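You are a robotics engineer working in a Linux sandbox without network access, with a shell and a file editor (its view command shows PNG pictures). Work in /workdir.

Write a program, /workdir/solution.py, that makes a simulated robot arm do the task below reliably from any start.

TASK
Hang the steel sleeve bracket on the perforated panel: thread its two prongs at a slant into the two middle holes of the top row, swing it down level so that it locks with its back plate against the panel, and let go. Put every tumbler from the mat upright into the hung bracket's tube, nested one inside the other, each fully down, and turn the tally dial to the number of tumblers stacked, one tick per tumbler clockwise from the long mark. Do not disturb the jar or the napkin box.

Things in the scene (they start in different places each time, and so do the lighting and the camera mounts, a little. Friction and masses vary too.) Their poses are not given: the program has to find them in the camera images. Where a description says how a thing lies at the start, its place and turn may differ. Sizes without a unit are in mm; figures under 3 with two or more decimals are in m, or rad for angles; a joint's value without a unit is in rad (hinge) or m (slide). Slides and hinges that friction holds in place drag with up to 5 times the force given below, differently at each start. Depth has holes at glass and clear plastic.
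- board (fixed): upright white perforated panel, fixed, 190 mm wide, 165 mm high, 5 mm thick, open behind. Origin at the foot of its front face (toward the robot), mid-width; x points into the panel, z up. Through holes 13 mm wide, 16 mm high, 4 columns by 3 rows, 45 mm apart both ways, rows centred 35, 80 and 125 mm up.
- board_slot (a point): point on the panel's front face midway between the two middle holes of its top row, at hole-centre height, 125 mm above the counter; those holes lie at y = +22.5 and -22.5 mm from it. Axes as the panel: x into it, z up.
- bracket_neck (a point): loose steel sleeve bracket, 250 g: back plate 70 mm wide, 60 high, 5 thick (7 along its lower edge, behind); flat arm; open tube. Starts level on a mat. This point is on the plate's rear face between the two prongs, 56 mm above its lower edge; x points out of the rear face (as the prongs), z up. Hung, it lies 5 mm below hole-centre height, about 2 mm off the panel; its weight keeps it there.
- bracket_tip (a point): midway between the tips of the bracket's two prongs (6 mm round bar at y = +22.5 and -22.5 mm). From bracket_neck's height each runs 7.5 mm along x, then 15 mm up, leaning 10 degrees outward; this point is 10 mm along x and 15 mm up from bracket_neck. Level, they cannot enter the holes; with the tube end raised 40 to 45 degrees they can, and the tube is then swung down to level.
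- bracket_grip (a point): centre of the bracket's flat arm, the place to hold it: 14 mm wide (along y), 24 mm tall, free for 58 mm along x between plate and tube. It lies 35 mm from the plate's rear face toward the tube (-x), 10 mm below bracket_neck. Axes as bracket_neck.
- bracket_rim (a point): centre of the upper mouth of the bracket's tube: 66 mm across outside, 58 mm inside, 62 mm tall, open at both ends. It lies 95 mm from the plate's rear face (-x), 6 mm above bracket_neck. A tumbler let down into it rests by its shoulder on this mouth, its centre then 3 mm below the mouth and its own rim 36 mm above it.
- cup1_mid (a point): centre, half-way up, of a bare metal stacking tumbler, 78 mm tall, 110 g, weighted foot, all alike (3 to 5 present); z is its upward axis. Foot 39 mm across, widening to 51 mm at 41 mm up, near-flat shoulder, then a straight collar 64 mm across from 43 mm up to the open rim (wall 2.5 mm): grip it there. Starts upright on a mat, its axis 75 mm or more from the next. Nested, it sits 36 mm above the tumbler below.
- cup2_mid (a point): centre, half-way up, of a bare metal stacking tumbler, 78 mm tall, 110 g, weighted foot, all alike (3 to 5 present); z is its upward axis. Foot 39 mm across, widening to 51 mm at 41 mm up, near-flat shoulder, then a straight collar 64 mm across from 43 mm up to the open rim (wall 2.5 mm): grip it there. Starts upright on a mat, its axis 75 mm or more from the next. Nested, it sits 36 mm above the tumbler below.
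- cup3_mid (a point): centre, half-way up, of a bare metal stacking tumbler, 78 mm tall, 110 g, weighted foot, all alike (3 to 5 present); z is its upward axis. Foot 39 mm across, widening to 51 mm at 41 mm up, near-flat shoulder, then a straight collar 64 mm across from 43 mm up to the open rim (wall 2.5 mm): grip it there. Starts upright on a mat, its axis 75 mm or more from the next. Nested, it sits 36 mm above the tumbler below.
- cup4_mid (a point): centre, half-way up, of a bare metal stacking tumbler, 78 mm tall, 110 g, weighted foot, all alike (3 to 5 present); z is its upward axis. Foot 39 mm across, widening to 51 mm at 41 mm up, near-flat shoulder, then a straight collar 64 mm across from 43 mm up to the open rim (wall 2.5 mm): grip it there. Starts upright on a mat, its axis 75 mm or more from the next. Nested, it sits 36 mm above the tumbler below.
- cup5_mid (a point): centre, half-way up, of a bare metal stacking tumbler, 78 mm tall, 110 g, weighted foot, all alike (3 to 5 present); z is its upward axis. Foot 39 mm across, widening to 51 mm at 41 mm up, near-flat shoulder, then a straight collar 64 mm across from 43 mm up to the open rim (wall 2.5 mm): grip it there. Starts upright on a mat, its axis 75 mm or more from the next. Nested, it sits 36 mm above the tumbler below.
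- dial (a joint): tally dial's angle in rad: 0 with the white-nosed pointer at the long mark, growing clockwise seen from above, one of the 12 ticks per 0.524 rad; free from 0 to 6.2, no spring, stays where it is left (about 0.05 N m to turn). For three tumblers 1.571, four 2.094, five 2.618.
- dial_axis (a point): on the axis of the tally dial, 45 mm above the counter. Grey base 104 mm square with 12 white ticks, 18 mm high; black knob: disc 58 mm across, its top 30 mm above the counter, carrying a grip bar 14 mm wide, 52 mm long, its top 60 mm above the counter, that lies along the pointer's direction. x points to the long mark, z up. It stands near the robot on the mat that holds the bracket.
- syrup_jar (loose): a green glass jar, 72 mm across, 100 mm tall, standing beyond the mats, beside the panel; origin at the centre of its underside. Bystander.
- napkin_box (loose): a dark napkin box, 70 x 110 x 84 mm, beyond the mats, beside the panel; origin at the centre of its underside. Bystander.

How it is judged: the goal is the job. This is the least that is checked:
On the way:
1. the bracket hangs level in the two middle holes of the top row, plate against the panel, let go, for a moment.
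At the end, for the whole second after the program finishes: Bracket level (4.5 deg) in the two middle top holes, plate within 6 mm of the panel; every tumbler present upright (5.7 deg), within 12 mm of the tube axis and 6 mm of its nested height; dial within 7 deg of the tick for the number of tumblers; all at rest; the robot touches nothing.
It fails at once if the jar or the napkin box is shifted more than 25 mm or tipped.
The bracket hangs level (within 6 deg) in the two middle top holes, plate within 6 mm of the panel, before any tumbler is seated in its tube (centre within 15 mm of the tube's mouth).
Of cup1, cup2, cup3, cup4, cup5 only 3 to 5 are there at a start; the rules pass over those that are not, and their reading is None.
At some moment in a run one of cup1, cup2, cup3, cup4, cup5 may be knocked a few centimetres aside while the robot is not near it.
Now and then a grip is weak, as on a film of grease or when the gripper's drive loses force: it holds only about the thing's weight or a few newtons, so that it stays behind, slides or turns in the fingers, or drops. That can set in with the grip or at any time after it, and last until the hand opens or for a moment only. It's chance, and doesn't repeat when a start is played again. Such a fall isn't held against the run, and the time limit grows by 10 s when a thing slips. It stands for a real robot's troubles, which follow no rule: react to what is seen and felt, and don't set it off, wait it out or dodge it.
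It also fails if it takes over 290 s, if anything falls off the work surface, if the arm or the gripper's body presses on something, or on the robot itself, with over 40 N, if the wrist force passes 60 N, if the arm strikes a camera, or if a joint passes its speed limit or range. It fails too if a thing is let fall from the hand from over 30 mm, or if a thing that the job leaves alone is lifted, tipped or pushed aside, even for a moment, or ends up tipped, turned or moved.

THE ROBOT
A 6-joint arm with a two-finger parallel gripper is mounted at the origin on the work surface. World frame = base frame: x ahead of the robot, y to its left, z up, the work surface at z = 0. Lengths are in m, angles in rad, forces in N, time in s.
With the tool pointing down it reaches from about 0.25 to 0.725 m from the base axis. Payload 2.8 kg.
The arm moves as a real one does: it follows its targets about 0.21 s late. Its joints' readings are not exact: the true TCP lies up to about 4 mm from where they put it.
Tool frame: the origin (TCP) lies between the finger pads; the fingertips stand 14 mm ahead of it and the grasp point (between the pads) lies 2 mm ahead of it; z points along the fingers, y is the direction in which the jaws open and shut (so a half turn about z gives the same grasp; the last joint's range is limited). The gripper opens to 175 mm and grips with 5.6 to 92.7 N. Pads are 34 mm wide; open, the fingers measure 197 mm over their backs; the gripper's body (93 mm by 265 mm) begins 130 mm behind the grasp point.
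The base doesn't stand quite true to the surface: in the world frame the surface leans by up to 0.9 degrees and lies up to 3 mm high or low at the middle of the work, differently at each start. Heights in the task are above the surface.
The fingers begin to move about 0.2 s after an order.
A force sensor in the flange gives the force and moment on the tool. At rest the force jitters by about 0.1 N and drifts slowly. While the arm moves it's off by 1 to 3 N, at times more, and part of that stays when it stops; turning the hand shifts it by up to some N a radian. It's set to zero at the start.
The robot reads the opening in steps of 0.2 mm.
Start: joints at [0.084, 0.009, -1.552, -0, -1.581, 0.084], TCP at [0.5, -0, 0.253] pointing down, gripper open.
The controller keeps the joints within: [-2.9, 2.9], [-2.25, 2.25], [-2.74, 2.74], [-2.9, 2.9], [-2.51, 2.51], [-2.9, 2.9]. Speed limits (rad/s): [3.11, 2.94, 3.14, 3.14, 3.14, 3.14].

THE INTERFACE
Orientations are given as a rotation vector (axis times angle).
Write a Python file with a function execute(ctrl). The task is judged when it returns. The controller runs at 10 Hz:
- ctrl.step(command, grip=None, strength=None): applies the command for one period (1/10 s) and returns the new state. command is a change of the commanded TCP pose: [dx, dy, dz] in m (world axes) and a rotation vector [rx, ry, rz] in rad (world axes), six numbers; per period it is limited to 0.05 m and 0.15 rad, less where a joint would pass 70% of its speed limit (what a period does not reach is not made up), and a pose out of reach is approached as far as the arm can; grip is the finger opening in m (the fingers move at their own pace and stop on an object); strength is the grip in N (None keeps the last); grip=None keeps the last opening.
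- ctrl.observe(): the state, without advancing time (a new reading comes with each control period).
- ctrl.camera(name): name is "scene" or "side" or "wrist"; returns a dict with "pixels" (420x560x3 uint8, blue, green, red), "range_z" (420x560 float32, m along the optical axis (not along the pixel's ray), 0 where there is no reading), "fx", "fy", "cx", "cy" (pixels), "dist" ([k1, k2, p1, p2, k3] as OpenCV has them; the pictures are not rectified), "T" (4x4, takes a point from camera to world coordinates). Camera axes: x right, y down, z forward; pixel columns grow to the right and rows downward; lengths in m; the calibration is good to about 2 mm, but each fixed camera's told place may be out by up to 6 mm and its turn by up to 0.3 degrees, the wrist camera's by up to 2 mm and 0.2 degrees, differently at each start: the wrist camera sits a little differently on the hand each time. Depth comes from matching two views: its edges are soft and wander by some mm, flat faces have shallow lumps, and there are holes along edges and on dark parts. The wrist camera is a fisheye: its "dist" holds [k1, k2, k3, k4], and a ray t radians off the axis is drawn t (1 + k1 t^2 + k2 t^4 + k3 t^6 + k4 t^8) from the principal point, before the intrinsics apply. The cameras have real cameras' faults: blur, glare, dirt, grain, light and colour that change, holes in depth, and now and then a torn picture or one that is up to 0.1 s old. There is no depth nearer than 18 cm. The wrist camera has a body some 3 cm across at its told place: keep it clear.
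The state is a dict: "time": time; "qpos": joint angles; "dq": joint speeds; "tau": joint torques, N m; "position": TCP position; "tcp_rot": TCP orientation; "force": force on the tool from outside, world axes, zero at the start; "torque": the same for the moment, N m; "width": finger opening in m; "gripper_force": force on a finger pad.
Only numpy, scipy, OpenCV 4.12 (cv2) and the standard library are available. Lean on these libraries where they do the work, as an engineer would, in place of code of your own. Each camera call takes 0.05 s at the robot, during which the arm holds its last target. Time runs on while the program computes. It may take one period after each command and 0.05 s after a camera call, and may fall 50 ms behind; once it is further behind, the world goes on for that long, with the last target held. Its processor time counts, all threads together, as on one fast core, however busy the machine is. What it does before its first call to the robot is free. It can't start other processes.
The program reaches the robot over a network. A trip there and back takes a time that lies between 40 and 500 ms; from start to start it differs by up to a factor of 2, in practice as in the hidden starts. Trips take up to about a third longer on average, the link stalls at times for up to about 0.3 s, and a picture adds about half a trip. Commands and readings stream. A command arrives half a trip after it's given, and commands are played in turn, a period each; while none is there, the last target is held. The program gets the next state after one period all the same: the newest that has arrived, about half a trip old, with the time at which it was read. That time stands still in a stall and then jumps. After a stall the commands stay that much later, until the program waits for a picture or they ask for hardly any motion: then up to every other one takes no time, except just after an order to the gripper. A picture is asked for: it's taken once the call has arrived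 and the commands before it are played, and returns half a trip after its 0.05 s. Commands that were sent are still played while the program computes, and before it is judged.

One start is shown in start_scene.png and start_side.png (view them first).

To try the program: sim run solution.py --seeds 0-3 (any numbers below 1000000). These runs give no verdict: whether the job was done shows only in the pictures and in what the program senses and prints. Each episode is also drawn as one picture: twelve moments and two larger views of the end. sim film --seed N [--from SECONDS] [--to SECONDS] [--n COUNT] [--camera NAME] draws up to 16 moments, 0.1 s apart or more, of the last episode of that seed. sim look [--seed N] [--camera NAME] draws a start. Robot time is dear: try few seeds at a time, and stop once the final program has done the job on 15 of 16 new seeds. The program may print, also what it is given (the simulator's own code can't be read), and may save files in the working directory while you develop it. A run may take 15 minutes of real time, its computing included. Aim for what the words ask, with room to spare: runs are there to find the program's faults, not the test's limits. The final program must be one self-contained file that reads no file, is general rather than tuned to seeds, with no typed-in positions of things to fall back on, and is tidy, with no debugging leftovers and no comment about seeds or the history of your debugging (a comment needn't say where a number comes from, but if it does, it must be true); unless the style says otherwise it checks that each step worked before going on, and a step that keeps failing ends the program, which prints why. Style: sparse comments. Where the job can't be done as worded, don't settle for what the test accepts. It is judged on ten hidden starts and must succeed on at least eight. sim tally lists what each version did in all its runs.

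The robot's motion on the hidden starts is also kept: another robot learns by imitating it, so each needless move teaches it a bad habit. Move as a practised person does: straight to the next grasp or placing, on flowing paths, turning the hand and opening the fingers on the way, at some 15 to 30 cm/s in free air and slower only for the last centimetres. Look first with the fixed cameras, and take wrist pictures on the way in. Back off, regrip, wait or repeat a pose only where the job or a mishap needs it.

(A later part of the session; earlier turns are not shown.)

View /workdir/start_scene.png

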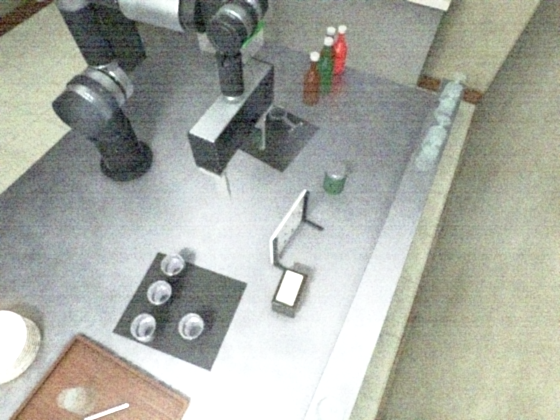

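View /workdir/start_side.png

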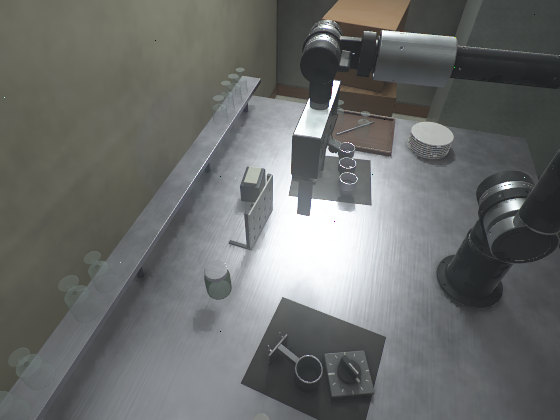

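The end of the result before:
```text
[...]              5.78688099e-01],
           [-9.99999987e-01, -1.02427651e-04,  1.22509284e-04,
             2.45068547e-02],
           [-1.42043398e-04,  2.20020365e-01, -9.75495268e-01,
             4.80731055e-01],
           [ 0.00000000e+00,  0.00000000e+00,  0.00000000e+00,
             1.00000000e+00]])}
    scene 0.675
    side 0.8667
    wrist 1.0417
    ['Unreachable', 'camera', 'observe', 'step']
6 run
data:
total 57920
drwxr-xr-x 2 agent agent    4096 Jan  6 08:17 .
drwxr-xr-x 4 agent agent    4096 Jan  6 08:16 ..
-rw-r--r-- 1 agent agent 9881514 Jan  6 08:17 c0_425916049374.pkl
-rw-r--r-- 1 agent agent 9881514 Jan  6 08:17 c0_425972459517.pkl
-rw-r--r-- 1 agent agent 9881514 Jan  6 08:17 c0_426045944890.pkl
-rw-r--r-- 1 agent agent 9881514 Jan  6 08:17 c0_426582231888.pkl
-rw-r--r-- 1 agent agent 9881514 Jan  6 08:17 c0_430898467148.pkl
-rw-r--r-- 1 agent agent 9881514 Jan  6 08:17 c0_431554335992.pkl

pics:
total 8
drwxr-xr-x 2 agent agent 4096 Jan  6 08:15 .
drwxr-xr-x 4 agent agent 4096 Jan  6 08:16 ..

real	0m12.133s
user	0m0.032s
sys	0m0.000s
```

```bash
cd /workdir; cat > v0.py <<'E'
import pickle,glob,numpy as np,cv2
ref={0:.83547236,1:.85086151,2:.85169141,3:.83787662,4:.86067882,5:.84181041}
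import os
for f in glob.glob('data/c0_*.pkl'):
    d=pickle.load(open(f,'rb'))
    s=min(ref,key=lambda k:abs(ref[k]-d['scene0']['T'][0,3])); os.rename(f,'data/s%d.pkl'%s)
for g in (0,3):
  rows=[]
  for s in range(g,g+3):
    d=pickle.load(open('data/s%d.pkl'%s,'rb'))
    rows.append(np.hstack([d[n+'0']['pixels'] for n in('scene','side','wrist')]))
  cv2.imwrite('pics/a%d.png'%g,np.vstack(rows))
E
python3 v0.py
```

View /workdir/pics/a0.png

View /workdir/pics/a3.png

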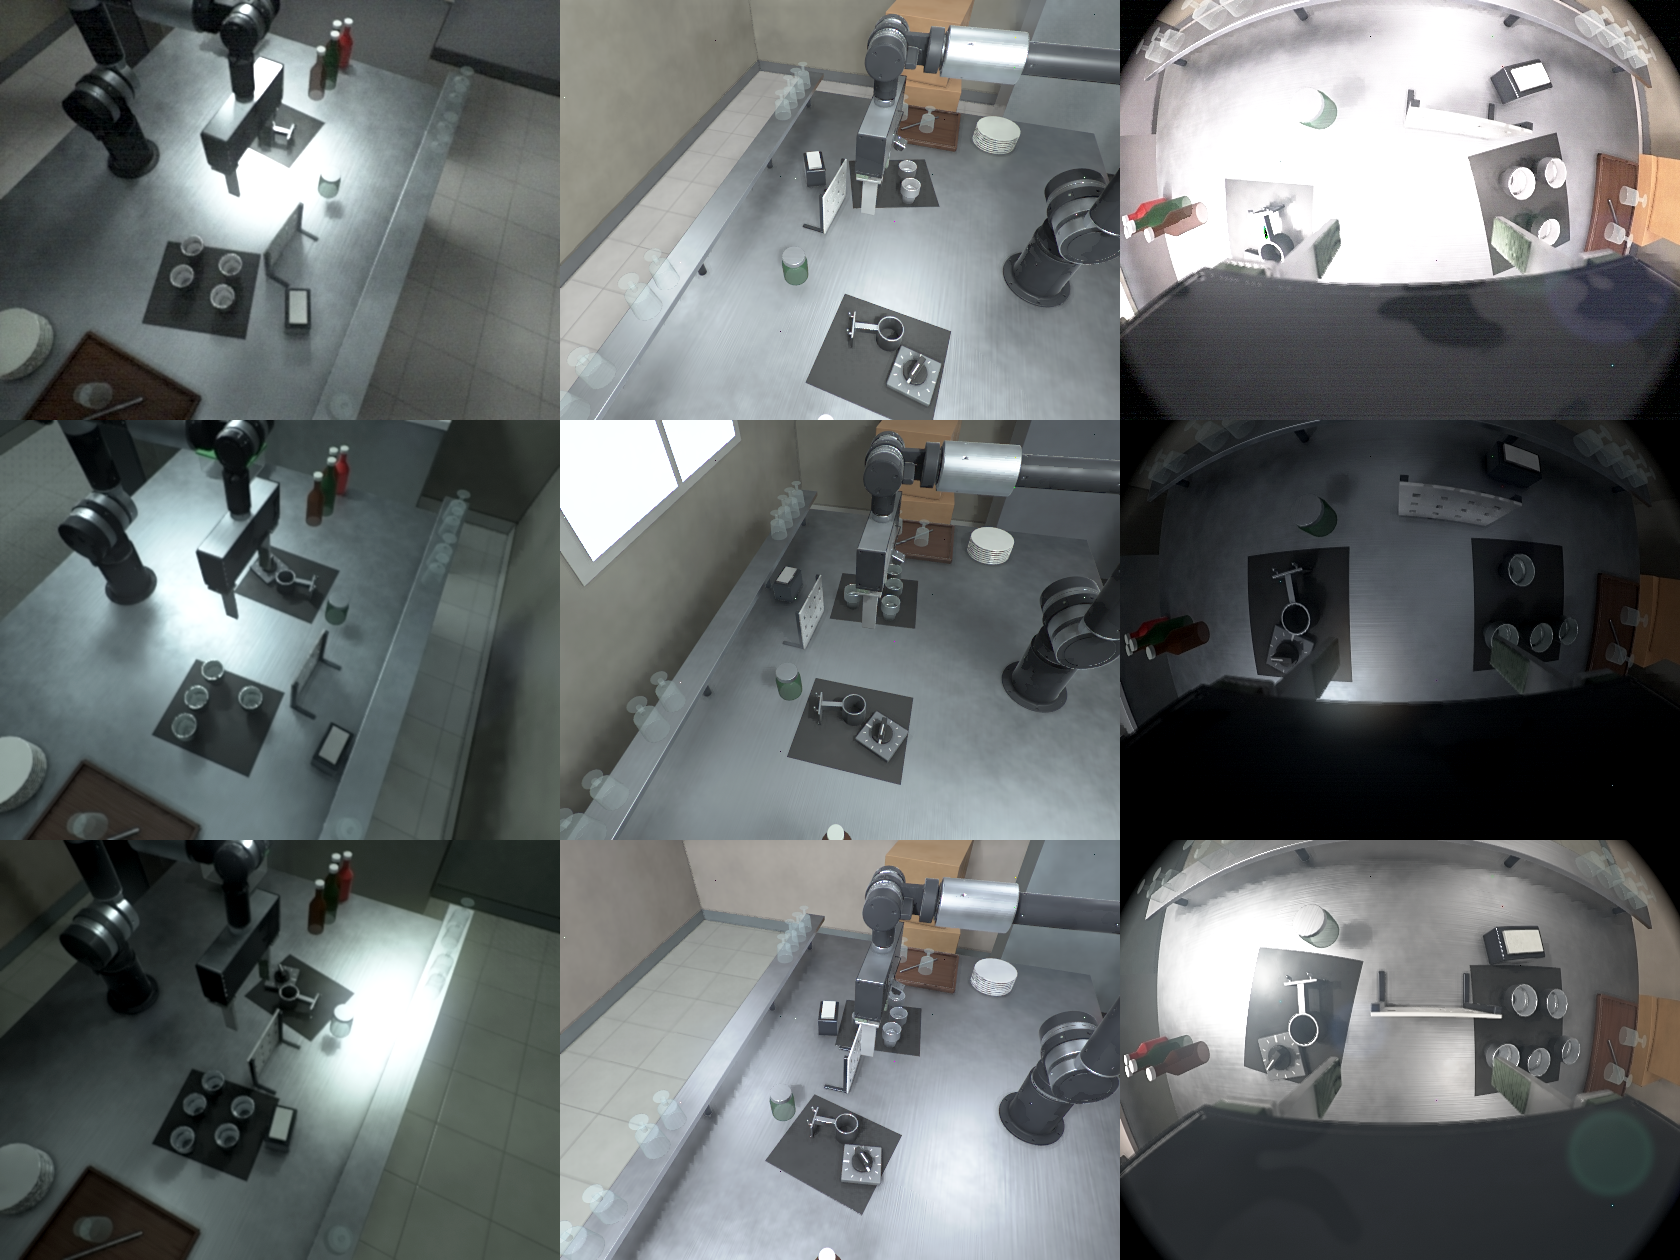

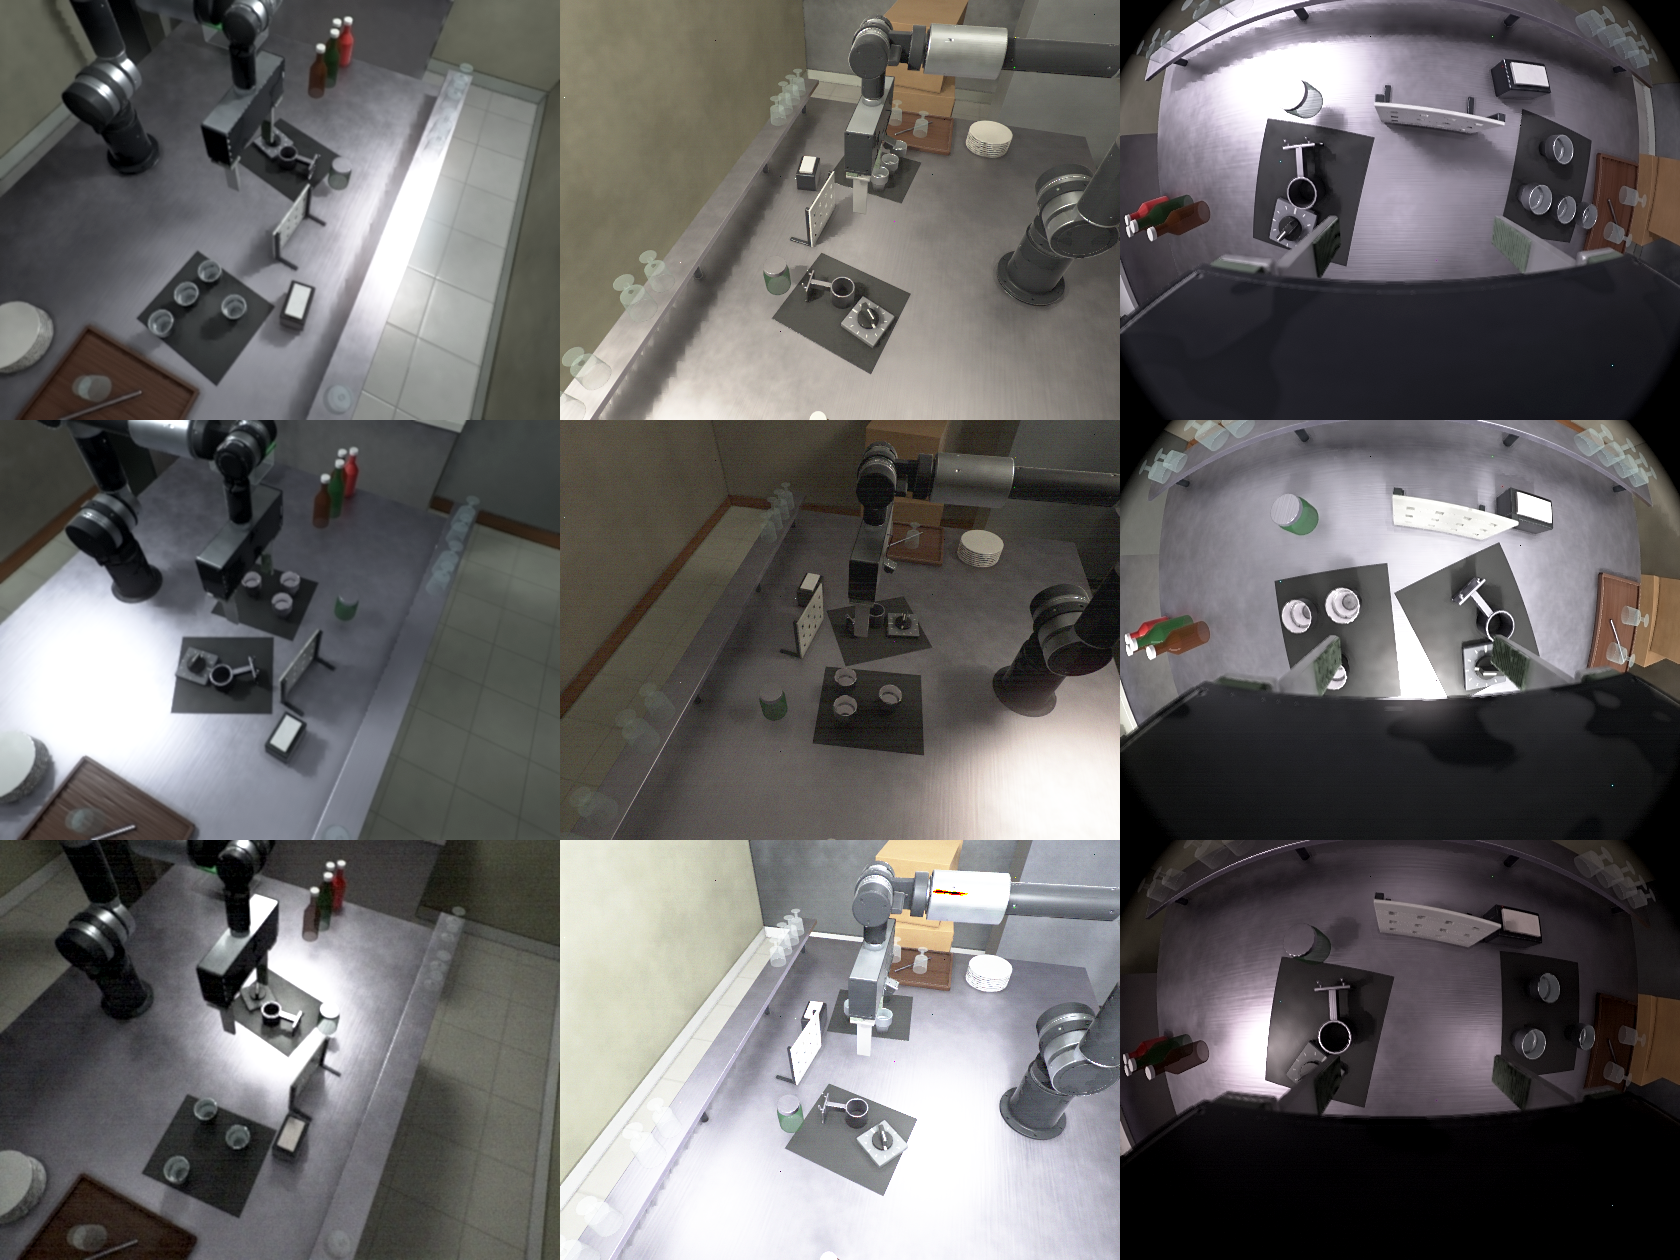

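```bash
cd /workdir; cat > u.py <<'E'
import pickle,numpy as np,cv2
def rays(c,fish):
    u,v=np.meshgrid(np.arange(560.),np.arange(420.)); K=np.array([[c['fx'],0,c['cx']],[0,c['fy'],c['cy']],[0,0,1]])
    p=np.stack([u,v],-1).reshape(-1,1,2)
    q=cv2.fisheye.undistortPoints(p,K,np.array(c['dist'])) if fish else cv2.undistortPoints(p,K,np.array(c['dist']))
    return np.concatenate([q.reshape(420,560,2),np.ones((420,560,1))],-1)
def cloud(c):
    r=rays(c,len(c['dist'])==4); P=r*c['range_z'][...,None]
    return P@c['T'][:3,:3].T+c['T'][:3,3], c['range_z']>0
def hcol(z,ok,lo=-.01,hi=.18):
    im=cv2.applyColorMap(np.clip((z-lo)/(hi-lo)*255,0,255).astype(np.uint8),cv2.COLORMAP_TURBO); im[~ok]=0; return im
def top(P,ok,res=.0015,x=(.2,.9),y=(-.5,.5)):
    p=P[ok]; p=p[p[:,2]<.2]; H=int((x[1]-x[0])/res);W=int((y[1]-y[0])/res)
    i=((x[1]-p[:,0])/res).astype(int); j=((y[1]-p[:,1])/res).astype(int); m=(i>=0)&(i<H)&(j>=0)&(j<W)
    z=np.full((H,W),-1.); np.maximum.at(z,(i[m],j[m]),p[m,2]); return hcol(z,z>-1)
E
cat > v1.py <<'E'
from u import *
rows=[]
for s in (0,1,4):
    d=pickle.load(open('data/s%d.pkl'%s,'rb'))
    rows.append(np.hstack([hcol(P[...,2],ok) for P,ok in [cloud(d[n+'0']) for n in('scene','side','wrist')]]))
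cv2.imwrite('pics/b.png',np.vstack(rows))
rows=[]
for s in (0,1,4):
    d=pickle.load(open('data/s%d.pkl'%s,'rb'))
    rows.append(np.hstack([top(*cloud(d[n+'0'])) for n in('scene','side','wrist')]))
cv2.imwrite('pics/c.png',np.vstack(rows))
E
python3 v1.py
```

View /workdir/pics/b.png

View /workdir/pics/c.png

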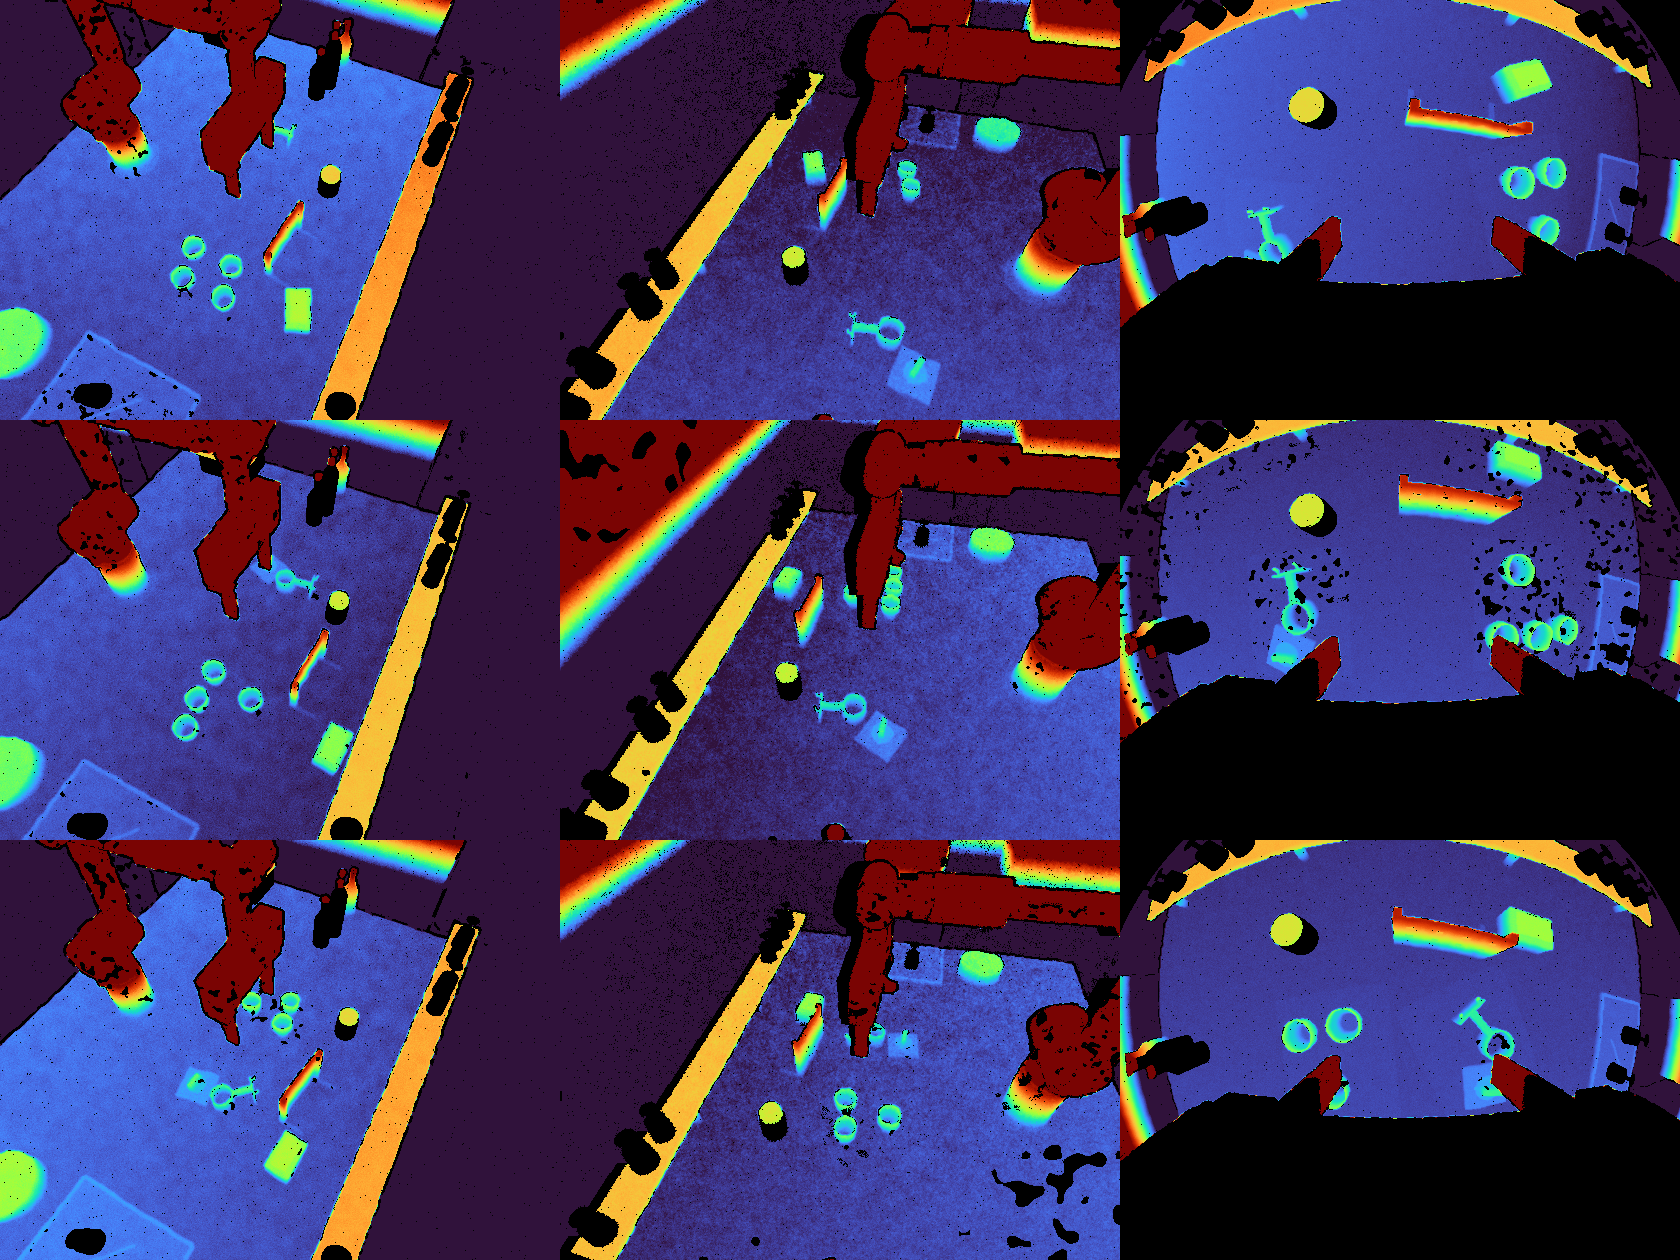

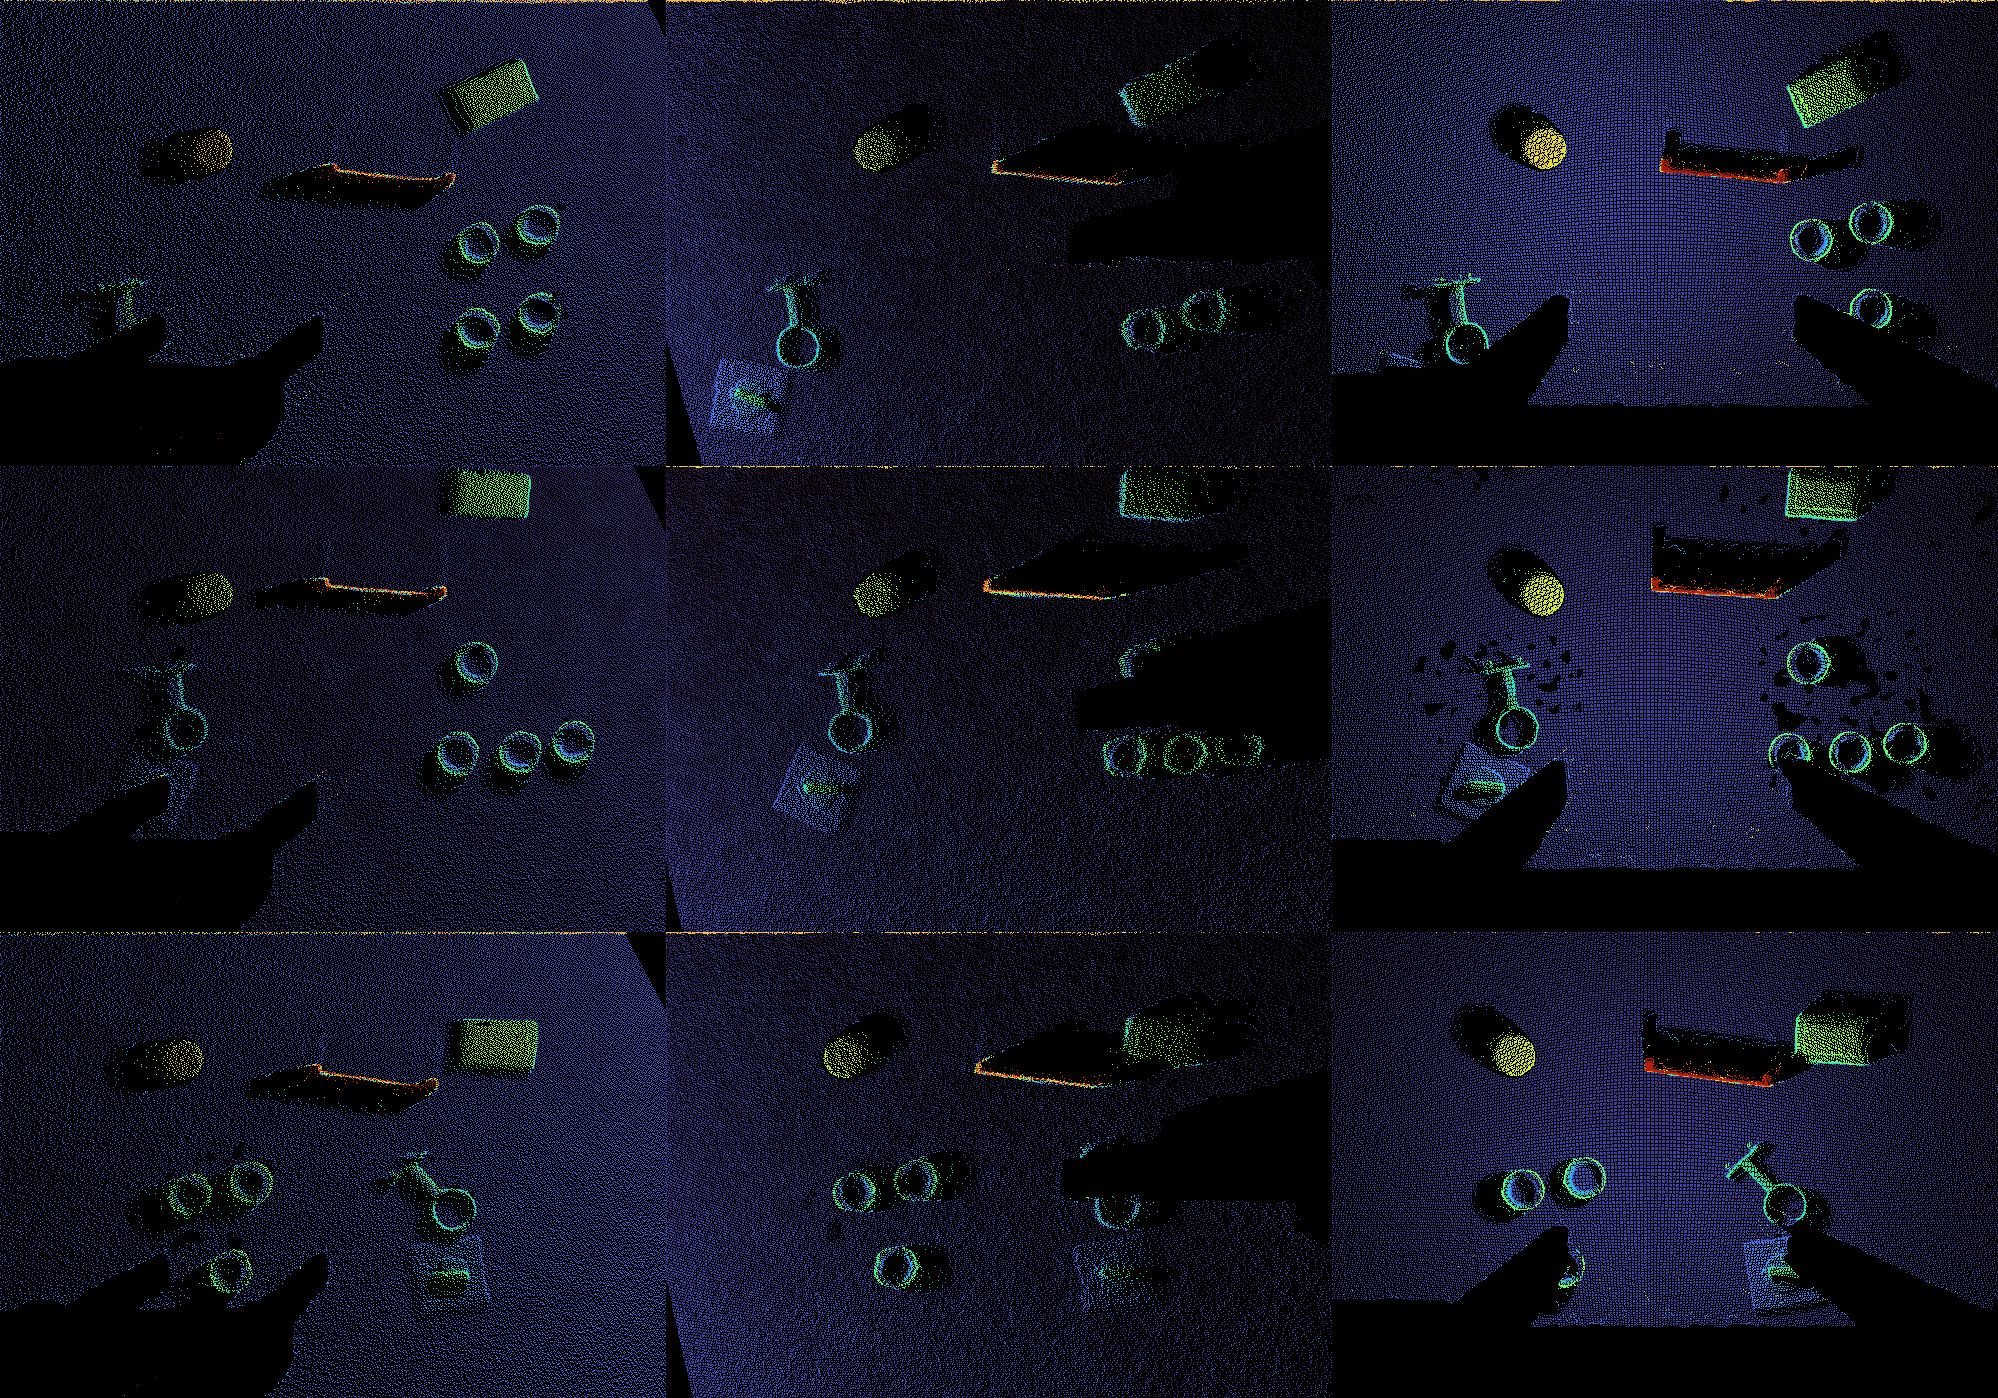

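```bash
cd /workdir; cat > v2.py <<'E'
from u import *
def crop(c,x,y,w,h,k=5):
    im=c['pixels'][y:y+h,x:x+w].astype(float); im=np.clip((im/np.percentile(im,99))**.7*255,0,255).astype(np.uint8)
    return cv2.resize(im,None,fx=k,fy=k,interpolation=cv2.INTER_CUBIC)
D=[pickle.load(open('data/s%d.pkl'%s,'rb')) for s in range(6)]
a=[crop(D[0]['side0'],275,300,120,110),crop(D[2]['side0'],230,250,120,110),crop(D[3]['side0'],230,250,120,110)]
b=[crop(D[3]['wrist0'],130,135,120,110),crop(D[2]['wrist0'],125,130,120,110),crop(D[4]['wrist0'],275,40,120,110)]
cv2.imwrite('pics/z.png',np.vstack([np.hstack(a),np.hstack(b)]))
for d in D:
  for n in('scene','side','wrist'):
    P,ok=cloud(d[n+'0']); m=ok&(abs(P[...,0]-.53)<.3)&(abs(P[...,1])<.42)&(abs(P[...,2])<.03); p=P[m]
    A=np.c_[np.ones(len(p)),p[:,0]-.53,p[:,1]]; w=np.ones(len(p),bool)
    for i in range(5):
        k=np.linalg.lstsq(A[w],p[w,2],rcond=None)[0]; r=p[:,2]-A@k; w=abs(r)<2.5*r[w].std()
    B=np.c_[A,A[:,1]**2,A[:,1]*A[:,2],A[:,2]**2]; k2=np.linalg.lstsq(B[w],p[w,2],rcond=None)[0]
    print(n,np.round(k*1000,1),round(r[w].std()*1000,2),np.round(k2[3:]*1000,1))
E
python3 v2.py
```

View /workdir/pics/z.png

```text
scene [ 9.6 -5.9 11.7] 2.25 [-8.3 -0.8  1.4]
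side [-3.6 -6.6 11.2] 2.5 [-0.9 -8.3  8.5]
wrist [ 3.6  0.8 12.9] 0.93 [-2.8 -0.4  3.4]
scene [  0.8 -11.8   2.2] 2.16 [-3.7 -3.3  1.4]
side [ -1.1 -14.9  -1.8] 2.51 [-8.4 -1.2 -1.9]
wrist [  2.2 -11.5   2.1] 0.96 [-7.3 -0.4  2.7]
scene [-1.3  2.3 16.5] 2.24 [-11.2  -2.7   1.4]
side [-4.5  8.  13.2] 2.65 [-6.5  2.4  0.9]
wrist [-0.6  4.8 11.2] 0.98 [-9.4  0.7  3. ]
scene [-4.7 16.   2.4] 2.26 [-5.5  1.1  3.1]
side [-1.7 15.6 -0.3] 2.46 [-3.9 -1.6 -1.6]
wrist [-1.4 15.9  8.1] 0.95 [-6.6 -1.   2.3]
scene [  8.8 -12.2  -1. ] 2.23 [-5.4  2.6 -3.9]
side [  1.6 -11.9  -0.1] 2.54 [-4.8 -1.4 -3. ]
wrist [ 2.3 -9.5 -0.1] 0.95 [-2.7 -0.1 -3.1]
scene [ 1.6 -3.1 11. ] 2.22 [-7.2  0.6  0.6]
side [-0.2  0.3 15.7] 2.55 [-2.9 -1.9 -0.6]
wrist [-2.9  1.7 14.8] 0.98 [-7.1 -1.7  1.7]
```

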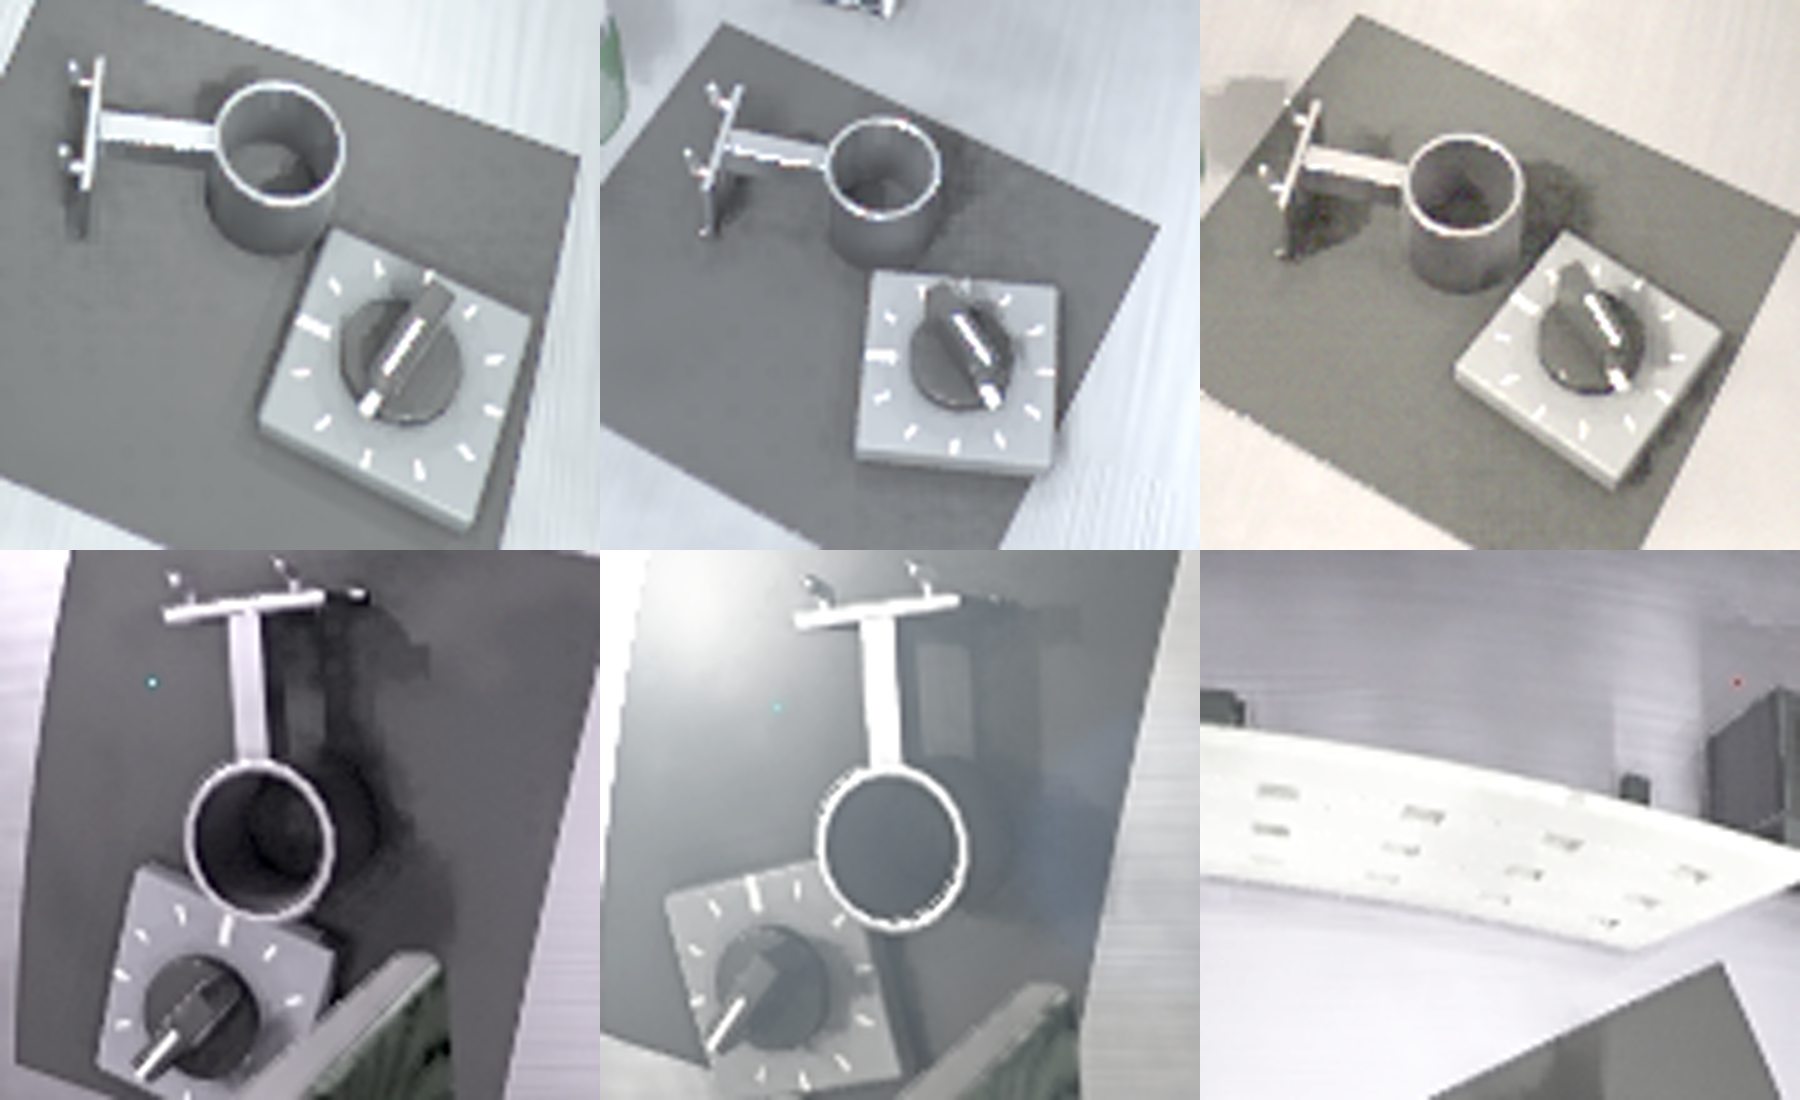

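```bash
cd /workdir; cat > cs.py <<'E'
import numpy as np
# clearance in the hole frame (mm): panel x in [0,5], hole |z|<8, top at 40
def rot(p,t): c,s=np.cos(t),np.sin(t); return np.stack([p[...,0]*c+p[...,1]*s,-p[...,0]*s+p[...,1]*c],-1)
a=np.radians(10)
pr=np.vstack([np.linspace([0,0],[7.5,0],16),np.linspace([7.5,0],[7.5+15*np.sin(a),15*np.cos(a)],31)])
pl=np.array([[0,4],[2,-56],[2,-50]])
def clr(x,z,t):
    p=rot(pr,t)+[x,z]; dx=np.maximum(np.maximum(-p[:,0],p[:,0]-5),0)
    up=np.hypot(dx,np.maximum(8-p[:,1],0)).min()-3; lo=np.hypot(dx,np.maximum(8+p[:,1],0)).min()-3
    return up,lo,-(rot(pl,t)[:,0]+x).max()
if __name__=='__main__':
  Z=np.arange(-16,16,.1)
  for d in (50,45,42,38,35,30,25,20,15,10,5,2,0):
    t=np.radians(d); s=''
    for x in ((-18,-15,-12,-10,-8,-7,-6,-5,-4,-3) if d>=38 else (-7,-6,-5,-4,-3,-2,-1)):
        c=np.array([clr(x,z,t) for z in Z]); ok=(c[:,0]>0)&(c[:,1]>0)
        s+=' %d:'%x+('[%.1f,%.1f]'%(Z[ok].min(),Z[ok].max()) if ok.any() else '-')
    print(d,'xmax %.1f'%clr(0,0,t)[2],s)
E
python3 cs.py
```

```text
50 xmax -3.1  -18:[-6.3,3.2] -15:[-4.6,3.2] -12:[-2.9,3.3] -10:[-1.7,4.4] -8:[-0.6,5.5] -7:[-0.0,6.1] -6:[0.6,6.7] -5:[0.8,7.2] -4:[0.8,7.8] -3:[0.8,6.9]
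45 xmax -2.8  -18:[-7.9,1.7] -15:[-5.8,1.6] -12:[-3.7,1.7] -10:[-2.3,2.8] -8:[-0.9,4.2] -7:[-0.2,4.9] -6:[0.3,5.6] -5:[0.4,6.3] -4:[0.4,7.0] -3:[0.4,6.7]
42 xmax -2.7  -18:[-8.8,0.8] -15:[-6.5,0.7] -12:[-4.2,0.8] -10:[-2.6,1.8] -8:[-1.0,3.4] -7:[-0.3,4.1] -6:[-0.0,4.9] -5:[0.1,5.7] -4:[0.1,6.5] -3:[0.1,6.6]
38 xmax -2.5  -18:[-10.2,-0.3] -15:[-7.5,-0.5] -12:[-4.8,-0.5] -10:[-3.0,0.3] -8:[-1.2,2.2] -7:[-0.5,3.0] -6:[-0.3,3.9] -5:[-0.3,4.9] -4:[-0.3,5.8] -3:[-0.3,6.5]
35 xmax -2.3  -7:[-0.8,2.2] -6:[-0.6,3.2] -5:[-0.6,4.2] -4:[-0.6,5.2] -3:[-0.6,6.2] -2:[-0.6,5.7] -1:[-0.7,5.1]
30 xmax -2.0  -7:[-1.2,0.5] -6:[-1.2,1.7] -5:[-1.2,2.9] -4:[-1.2,4.0] -3:[-1.2,5.2] -2:[-1.2,5.6] -1:[-1.2,5.1]
25 xmax -1.7  -7:[-1.8,-1.5] -6:[-1.8,-0.1] -5:[-1.8,1.3] -4:[-1.8,2.7] -3:[-1.8,4.2] -2:[-1.8,5.6] -1:[-1.9,5.1]
20 xmax -1.4  -7:- -6:[-2.4,-2.3] -5:[-2.4,-0.6] -4:[-2.4,1.1] -3:[-2.4,2.9] -2:[-2.4,4.6] -1:[-2.6,5.1]
15 xmax -1.0  -7:- -6:- -5:- -4:[-3.0,-1.0] -3:[-3.0,1.2] -2:[-3.0,3.3] -1:[-3.2,5.1]
10 xmax -0.7  -7:- -6:- -5:- -4:- -3:[-3.6,-1.2] -2:[-3.7,1.5] -1:[-3.8,4.3]
5 xmax -0.3  -7:- -6:- -5:- -4:- -3:- -2:[-4.3,-1.2] -1:[-4.4,2.5]
2 xmax -0.3  -7:- -6:- -5:- -4:- -3:- -2:[-4.7,-3.9] -1:[-4.7,0.8]
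0 xmax -2.0  -7:- -6:- -5:- -4:- -3:- -2:- -1:[-4.9,-0.8]
```

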